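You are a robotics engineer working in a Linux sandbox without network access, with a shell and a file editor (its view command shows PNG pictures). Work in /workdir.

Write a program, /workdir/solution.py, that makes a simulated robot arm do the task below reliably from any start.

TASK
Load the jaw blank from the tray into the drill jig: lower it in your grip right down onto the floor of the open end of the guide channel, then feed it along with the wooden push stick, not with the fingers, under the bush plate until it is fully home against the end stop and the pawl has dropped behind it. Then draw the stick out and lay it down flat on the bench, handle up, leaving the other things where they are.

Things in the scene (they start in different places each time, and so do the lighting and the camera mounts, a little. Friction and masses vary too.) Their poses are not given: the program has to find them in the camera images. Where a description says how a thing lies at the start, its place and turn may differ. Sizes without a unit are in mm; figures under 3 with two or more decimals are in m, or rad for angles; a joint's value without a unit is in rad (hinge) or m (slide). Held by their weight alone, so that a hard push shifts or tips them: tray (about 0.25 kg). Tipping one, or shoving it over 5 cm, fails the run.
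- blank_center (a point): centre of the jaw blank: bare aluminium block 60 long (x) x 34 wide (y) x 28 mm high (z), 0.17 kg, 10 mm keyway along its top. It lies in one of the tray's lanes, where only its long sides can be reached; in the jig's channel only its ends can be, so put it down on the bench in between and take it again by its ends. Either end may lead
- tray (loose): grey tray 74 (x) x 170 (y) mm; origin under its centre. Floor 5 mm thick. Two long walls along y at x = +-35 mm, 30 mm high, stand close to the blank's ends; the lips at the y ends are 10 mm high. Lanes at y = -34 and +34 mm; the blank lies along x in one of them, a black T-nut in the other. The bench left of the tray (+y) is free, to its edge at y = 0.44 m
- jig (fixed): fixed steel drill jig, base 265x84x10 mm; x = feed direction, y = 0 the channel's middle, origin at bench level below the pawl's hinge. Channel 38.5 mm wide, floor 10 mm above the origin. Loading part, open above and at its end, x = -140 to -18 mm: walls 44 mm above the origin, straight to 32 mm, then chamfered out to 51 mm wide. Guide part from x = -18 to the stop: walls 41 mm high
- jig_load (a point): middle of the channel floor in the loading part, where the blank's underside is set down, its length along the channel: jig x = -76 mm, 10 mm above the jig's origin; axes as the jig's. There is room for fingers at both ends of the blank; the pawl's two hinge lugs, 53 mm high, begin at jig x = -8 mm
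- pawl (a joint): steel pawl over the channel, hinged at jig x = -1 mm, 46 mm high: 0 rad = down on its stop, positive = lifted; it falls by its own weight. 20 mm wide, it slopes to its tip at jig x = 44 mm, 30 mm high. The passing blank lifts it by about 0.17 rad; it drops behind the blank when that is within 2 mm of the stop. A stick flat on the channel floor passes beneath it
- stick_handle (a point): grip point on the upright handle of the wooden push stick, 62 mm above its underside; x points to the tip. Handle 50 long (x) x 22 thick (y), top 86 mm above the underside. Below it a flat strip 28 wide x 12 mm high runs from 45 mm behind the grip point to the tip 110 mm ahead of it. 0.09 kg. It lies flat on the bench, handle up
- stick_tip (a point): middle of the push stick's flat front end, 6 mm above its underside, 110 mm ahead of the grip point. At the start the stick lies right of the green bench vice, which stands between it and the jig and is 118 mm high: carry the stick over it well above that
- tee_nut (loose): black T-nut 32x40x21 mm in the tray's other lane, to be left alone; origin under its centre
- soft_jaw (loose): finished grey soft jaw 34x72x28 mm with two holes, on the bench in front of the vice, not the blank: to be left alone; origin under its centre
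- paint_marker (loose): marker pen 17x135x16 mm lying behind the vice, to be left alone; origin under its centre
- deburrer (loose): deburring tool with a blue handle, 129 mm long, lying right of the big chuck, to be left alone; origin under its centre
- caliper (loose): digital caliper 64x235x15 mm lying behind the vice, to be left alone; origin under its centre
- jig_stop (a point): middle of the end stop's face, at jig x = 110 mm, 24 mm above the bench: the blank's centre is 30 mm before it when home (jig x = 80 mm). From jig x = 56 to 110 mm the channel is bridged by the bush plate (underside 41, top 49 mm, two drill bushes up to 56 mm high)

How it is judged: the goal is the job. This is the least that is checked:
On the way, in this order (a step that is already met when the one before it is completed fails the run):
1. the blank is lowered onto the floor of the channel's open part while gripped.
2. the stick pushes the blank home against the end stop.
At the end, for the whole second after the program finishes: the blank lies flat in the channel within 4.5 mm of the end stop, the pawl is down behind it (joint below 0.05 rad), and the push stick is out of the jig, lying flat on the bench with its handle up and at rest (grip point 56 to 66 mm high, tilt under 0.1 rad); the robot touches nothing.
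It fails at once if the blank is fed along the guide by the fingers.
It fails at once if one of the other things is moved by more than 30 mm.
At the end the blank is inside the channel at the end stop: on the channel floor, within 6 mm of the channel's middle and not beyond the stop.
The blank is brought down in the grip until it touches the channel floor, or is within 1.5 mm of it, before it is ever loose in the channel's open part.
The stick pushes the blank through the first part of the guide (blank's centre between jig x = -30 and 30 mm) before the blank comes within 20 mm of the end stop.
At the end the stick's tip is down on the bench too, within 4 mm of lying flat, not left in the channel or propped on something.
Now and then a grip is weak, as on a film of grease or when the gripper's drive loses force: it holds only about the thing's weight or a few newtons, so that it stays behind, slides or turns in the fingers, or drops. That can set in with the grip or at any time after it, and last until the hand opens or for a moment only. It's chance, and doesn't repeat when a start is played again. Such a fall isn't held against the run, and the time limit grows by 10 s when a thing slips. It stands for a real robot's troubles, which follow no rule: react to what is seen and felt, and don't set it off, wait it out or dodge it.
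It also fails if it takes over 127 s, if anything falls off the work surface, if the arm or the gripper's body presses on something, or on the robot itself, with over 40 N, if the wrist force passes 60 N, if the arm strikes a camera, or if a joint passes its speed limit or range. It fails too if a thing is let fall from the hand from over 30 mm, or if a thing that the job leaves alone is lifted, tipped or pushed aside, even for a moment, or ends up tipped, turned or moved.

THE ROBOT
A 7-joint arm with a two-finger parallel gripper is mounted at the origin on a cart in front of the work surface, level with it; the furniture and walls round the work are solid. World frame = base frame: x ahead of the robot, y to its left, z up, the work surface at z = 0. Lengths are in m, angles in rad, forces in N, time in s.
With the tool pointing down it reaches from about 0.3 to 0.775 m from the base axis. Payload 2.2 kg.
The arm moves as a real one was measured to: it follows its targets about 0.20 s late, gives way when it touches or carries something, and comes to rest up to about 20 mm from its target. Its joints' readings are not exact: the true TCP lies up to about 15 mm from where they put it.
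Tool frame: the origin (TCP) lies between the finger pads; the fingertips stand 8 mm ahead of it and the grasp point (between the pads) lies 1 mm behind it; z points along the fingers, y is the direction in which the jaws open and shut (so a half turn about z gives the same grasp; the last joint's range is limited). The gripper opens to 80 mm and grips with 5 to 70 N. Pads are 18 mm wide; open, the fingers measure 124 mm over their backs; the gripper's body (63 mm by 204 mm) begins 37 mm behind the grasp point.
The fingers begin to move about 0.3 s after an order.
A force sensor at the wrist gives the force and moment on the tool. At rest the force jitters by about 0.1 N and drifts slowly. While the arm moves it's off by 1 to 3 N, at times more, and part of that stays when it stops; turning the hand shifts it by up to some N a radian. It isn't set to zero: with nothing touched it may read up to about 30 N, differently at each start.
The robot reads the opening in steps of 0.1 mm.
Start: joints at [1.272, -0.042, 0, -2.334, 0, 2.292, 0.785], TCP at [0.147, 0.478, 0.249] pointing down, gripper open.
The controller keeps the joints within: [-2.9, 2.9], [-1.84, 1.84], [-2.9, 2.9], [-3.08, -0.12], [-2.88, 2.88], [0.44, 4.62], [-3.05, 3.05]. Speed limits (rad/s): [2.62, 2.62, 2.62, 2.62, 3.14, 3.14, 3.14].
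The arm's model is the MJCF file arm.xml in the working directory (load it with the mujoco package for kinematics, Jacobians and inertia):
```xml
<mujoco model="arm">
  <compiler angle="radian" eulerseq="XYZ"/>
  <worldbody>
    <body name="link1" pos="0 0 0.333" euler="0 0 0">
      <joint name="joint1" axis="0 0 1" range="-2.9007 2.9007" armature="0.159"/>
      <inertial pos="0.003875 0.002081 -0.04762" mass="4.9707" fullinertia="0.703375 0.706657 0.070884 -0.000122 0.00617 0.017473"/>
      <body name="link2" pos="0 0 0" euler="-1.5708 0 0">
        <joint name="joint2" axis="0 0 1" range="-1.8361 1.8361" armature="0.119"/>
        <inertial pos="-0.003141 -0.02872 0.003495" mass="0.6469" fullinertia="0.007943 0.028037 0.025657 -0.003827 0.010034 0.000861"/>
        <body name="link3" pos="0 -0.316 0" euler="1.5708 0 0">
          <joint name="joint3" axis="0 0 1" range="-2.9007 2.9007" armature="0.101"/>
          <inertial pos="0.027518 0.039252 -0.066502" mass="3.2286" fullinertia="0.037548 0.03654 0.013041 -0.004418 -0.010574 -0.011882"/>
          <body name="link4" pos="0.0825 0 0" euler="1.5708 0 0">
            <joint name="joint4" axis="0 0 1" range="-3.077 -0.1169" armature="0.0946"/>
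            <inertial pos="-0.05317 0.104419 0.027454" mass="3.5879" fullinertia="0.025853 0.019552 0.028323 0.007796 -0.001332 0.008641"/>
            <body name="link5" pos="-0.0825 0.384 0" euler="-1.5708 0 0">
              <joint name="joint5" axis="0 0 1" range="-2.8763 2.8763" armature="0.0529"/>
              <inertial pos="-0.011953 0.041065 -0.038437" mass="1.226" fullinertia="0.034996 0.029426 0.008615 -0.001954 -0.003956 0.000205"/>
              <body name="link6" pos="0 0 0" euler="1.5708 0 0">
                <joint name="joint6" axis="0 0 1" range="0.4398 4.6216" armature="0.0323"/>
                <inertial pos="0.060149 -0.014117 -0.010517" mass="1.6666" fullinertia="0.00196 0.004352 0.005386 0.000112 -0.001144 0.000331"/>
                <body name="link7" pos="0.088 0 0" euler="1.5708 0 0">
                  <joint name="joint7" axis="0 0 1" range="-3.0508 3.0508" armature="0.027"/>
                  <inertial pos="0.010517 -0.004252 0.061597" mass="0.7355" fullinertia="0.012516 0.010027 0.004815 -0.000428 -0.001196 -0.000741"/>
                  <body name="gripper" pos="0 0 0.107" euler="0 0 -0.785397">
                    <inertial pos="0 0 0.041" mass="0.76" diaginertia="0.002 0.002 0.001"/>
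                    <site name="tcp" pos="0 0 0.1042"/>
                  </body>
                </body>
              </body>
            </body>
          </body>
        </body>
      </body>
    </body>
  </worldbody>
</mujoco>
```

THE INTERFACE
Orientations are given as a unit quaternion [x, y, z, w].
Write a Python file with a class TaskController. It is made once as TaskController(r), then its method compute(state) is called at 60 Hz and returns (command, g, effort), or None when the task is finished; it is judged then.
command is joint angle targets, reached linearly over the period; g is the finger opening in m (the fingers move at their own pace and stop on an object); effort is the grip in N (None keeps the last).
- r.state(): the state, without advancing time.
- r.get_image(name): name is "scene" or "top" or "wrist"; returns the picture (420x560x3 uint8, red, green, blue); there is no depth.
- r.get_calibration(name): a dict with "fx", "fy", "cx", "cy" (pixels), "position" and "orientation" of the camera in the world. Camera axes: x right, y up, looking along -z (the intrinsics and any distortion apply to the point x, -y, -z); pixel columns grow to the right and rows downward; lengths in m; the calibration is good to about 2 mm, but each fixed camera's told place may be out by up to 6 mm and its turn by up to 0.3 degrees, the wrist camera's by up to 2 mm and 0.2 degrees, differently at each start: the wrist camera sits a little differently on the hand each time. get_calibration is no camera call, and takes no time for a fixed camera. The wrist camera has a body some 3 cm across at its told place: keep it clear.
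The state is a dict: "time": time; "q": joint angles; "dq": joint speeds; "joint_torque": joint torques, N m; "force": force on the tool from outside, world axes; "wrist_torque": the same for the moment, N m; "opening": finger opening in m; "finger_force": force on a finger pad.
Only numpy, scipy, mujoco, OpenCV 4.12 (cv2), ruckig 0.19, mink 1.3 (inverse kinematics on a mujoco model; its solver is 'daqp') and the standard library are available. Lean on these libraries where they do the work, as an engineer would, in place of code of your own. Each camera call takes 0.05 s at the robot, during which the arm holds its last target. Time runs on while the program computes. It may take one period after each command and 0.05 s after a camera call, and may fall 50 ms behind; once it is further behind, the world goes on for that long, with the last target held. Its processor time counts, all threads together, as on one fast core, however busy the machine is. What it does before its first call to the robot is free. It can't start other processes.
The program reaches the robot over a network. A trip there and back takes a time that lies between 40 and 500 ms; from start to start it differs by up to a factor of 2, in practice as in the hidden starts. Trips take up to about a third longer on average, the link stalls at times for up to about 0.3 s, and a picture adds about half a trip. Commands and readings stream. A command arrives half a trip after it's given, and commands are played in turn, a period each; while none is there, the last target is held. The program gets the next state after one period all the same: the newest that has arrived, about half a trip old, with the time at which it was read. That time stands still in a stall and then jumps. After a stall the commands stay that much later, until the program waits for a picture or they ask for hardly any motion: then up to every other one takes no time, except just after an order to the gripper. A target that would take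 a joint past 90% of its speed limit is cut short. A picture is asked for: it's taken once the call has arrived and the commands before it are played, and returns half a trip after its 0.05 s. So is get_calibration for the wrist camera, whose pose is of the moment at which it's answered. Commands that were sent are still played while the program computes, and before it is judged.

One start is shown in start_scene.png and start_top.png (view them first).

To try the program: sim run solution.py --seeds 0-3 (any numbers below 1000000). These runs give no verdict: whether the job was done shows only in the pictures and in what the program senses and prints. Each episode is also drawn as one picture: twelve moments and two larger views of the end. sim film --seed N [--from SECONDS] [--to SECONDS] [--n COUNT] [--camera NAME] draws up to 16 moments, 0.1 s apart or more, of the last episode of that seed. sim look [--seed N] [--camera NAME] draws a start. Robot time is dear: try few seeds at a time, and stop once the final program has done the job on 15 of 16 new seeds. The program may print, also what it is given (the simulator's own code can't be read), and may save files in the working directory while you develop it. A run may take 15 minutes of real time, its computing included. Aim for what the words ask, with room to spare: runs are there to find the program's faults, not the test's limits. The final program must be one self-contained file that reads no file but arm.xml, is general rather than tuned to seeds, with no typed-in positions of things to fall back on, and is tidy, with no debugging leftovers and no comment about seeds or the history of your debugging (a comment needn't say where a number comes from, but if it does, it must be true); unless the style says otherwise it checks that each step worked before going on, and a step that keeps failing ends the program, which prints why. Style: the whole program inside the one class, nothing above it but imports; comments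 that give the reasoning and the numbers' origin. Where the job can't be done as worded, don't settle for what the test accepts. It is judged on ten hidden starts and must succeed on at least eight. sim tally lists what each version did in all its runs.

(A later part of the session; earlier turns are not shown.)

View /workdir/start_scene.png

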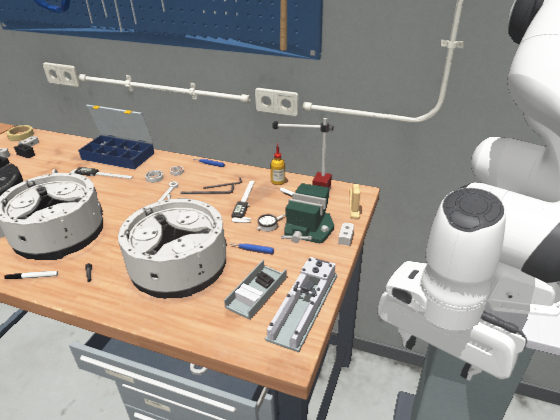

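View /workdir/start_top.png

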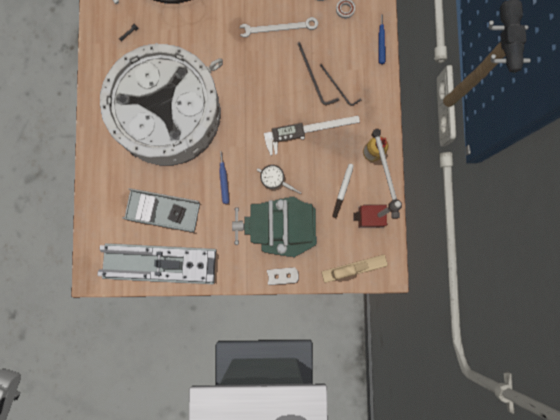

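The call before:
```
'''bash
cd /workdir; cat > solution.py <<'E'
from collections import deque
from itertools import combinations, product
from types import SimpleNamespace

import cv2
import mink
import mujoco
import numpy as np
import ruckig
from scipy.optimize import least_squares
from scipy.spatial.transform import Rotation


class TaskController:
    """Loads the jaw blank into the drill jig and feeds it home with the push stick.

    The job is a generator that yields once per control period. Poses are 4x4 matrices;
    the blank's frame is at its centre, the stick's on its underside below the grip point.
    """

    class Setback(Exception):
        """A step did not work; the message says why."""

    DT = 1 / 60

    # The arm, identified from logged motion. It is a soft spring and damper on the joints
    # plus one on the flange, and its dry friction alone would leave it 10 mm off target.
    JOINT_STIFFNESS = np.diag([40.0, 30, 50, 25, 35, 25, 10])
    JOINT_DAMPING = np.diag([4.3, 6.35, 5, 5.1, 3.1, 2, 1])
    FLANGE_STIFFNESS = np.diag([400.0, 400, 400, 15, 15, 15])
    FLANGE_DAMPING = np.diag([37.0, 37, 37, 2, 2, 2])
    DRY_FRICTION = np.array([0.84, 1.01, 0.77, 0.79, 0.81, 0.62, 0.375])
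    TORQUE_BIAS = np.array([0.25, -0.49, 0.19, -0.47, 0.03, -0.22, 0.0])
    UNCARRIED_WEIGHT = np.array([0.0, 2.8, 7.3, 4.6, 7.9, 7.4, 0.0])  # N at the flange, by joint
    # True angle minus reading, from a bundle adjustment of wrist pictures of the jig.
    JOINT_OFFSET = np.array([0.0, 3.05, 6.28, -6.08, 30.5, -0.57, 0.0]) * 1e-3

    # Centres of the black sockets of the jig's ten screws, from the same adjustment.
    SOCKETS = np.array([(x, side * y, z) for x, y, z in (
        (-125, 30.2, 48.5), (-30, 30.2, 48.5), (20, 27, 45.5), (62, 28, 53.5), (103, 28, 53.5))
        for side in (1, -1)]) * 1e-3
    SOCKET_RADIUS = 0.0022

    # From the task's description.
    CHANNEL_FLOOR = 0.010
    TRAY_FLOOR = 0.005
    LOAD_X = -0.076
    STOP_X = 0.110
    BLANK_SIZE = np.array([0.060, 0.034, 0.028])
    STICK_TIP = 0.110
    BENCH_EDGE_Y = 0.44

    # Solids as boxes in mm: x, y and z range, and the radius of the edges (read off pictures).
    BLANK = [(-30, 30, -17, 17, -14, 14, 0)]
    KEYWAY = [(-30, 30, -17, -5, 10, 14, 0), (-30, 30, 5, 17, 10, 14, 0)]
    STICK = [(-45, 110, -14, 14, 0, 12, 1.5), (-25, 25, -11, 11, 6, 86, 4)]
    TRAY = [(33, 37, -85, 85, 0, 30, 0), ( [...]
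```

View /tmp/a.png

```text
1 [0.91, 0.9, 0.91] [ 0.435  0.211 -1.462] [0.554 0.158 3.011] [ 0.433 -0.22  -1.342] gap 0.029 0.049 post 0.033 1.41
2 [0.88, 0.9, 0.89] [ 0.433  0.223 -1.662] [0.568 0.298 3.131] [ 0.404 -0.218 -1.622] gap 0.169 0.072 post 0.030 1.36
3 [0.87, 0.92, 0.88] [ 0.444  0.215 -1.542] [0.58  0.216 3.011] [ 0.434 -0.224 -1.702] gap 0.091 0.078 post 0.001 1.37
4 [0.86, 0.89, 0.83] [ 0.425  0.241 -1.662] [ 0.545  0.186 -3.112] [ 0.419 -0.22  -1.542] gap 0.054 0.067 post 0.018 1.4
5 [0.89, 0.92, 0.72] [ 0.416  0.189 -1.622] [0.565 0.203 2.931] [ 0.415 -0.149 -1.302] gap 0.078 0.000 post 0.105 1.5
6 [0.9, 0.87, 0.74] [ 0.418  0.191 -1.622] [ 0.55   0.321 -2.952] [ 0.422 -0.204 -1.942] gap 1.000 1.000 post 0.025 1.49
10 [0.89, 0.91, 0.79] [ 0.427  0.193 -1.662] [0.598 0.152 3.131] [ 0.41  -0.187 -1.822] gap 0.076 0.054 post 0.039 1.45
11 [0.84, 0.88, 0.89] [ 0.421  0.167 -1.702] [0.571 0.187 2.931] [ 0.427 -0.204 -1.422] gap 0.061 0.038 post 0.043 1.34
12 [0.85, 0.89, 0.88] [ 0.425  0.259 -1.662] [0.555 0.188 3.051] [ 0.43  -0.202 -1.462] gap 0.059 0.041 post 0.041 1.4
13 [0.88, 0.92, 0.53] [ 0.42   0.261 -1.622] [0.538 0.226 3.091] [ 0.42  -0.202 -1.622] gap 0.098 0.054 post 0.028 1.38
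14 [0.84, 0.85, 0.89] [ 0.449  0.225 -1.502] [ 0.579  0.234 -2.992] [ 0.418 -0.194 -1.582] gap 0.106 0.045 post 0.039 1.4
15 [0.85, 0.89, 0.66] [ 0.419  0.209 -1.702] [ 0.541  0.152 -3.112] [ 0.398 -0.178 -1.462] gap 1.000 1.000 post 0.071 1.26
16 [0.88, 0.88, 0.9] [ 0.438  0.191 -1.622] [ 0.567  0.178 -3.112] [ 0.425 -0.203 -1.302] gap 0.047 0.027 post 0.055 1.28
17 [0.86, 0.89, 0.81] [ 0.448  0.183 -1.622] [0.592 0.174 3.091] [ 0.432 -0.22  -1.702] gap 0.062 0.079 post 0.004 1.29
18 [0.86, 0.89, 0.59] [ 0.419  0.235 -1.662] [ 0.556  0.222 -3.032] [ 0.405 -0.198 -1.782] gap 0.090 0.059 post 0.038 1.3
19 [0.85, 0.88, 0.89] [ 0.425  0.255 -1.662] [ 0.584  0.244 -3.072] [ 0.409 -0.181 -1.862] gap 0.128 0.047 post 0.043 1.31
20 [0.86, 0.87, 0.86] [ 0.416  0.209 -1.582] [0.542 0.232 3.131] [ 0.47  -0.22  -1.742] gap 0.101 0.069 post 0.001 1.31
21 [0.86, 0.89, 0.89] [ 0.425  0.187 -1.662] [ 0.592  0.22  -3.072] [ 0.392 -0.166 -1.582] gap 0.162 0.017 post 0.076 1.31
22 [0.88, 0.91, 0.84] [ 0.418  0.229 -1.542] [ 0.533  0.158 -3.112] [ 0.408 -0.202 -1.622] gap 0.026 0.055 post 0.035 1.29
23 [0.89, 0.9, 0.89] [ 0.417  0.219 -1.662] [0.538 0.164 2.971] [ 0.407 -0.166 -1.662] gap 0.034 0.022 post 0.063 1.3
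24 [0.88, 0.91, 0.79] [ 0.444  0.215 -1.542] [ 0.559  0.168 -3.112] [ 0.419 -0.185 -1.302] gap 0.041 0.024 post 0.074 1.25
25 [0.82, 0.86, 0.73] [ 0.442  0.225 -1.582] [0.55  0.254 3.131] [ 0.433 -0.194 -1.542] gap 0.225 0.098 post 0.041 1.27
26 [0.86, 0.89, 0.6] [ 0.438  0.221 -1.542] [ 0.561  0.2   -3.112] [ 0.462 -0.224 -1.702] gap 0.068 0.074 post 0.000 1.31
27 [0.88, 0.88, 0.87] [ 0.42   0.233 -1.622] [0.532 0.24  3.091] [ 0.454 -0.23  -1.702] gap 0.111 0.081 post 0.000 1.31
28 [0.85, 0.86, 0.88] [ 0.473  0.263 -1.662] [ 0.582  0.218 -3.032] [ 0.433 -0.201 -1.862] gap 0.091 0.058 post 0.013 1.29
29 [0.89, 0.93, 0.76] [ 0.424  0.249 -1.622] [0.539 0.17  3.051] [ 0.427 -0.2   -1.422] gap 0.039 0.035 post 0.047 1.25
30 [0.86, 0.87, 0.89] [ 0.42   0.209 -1.582] [0.552 0.134 2.971] [ 0.419 -0.206 -1.782] gap 0.008 0.067 post 0.022 1.34
31 [0.86, 0.86, 0.77] [ 0.448  0.233 -1.582] [0.558 0.174 3.091] [ 0.391 -0.202 -1.422] gap 0.043 0.038 post 0.057 1.23
32 [0.84, 0.89, 0.77] [ 0.418  0.247 -1.622] [ 0.557  0.218 -3.112] [ 0.433 -0.215 -1.302] gap 0.086 0.039 post 0.042 1.24
33 [0.83, 0.88, 0.72] [ 0.43   0.235 -1.622] [ 0.589  0.172 -3.112] [ 0.388 -0.212 -1.582] gap 0.055 0.059 post 0.046 1.29
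```

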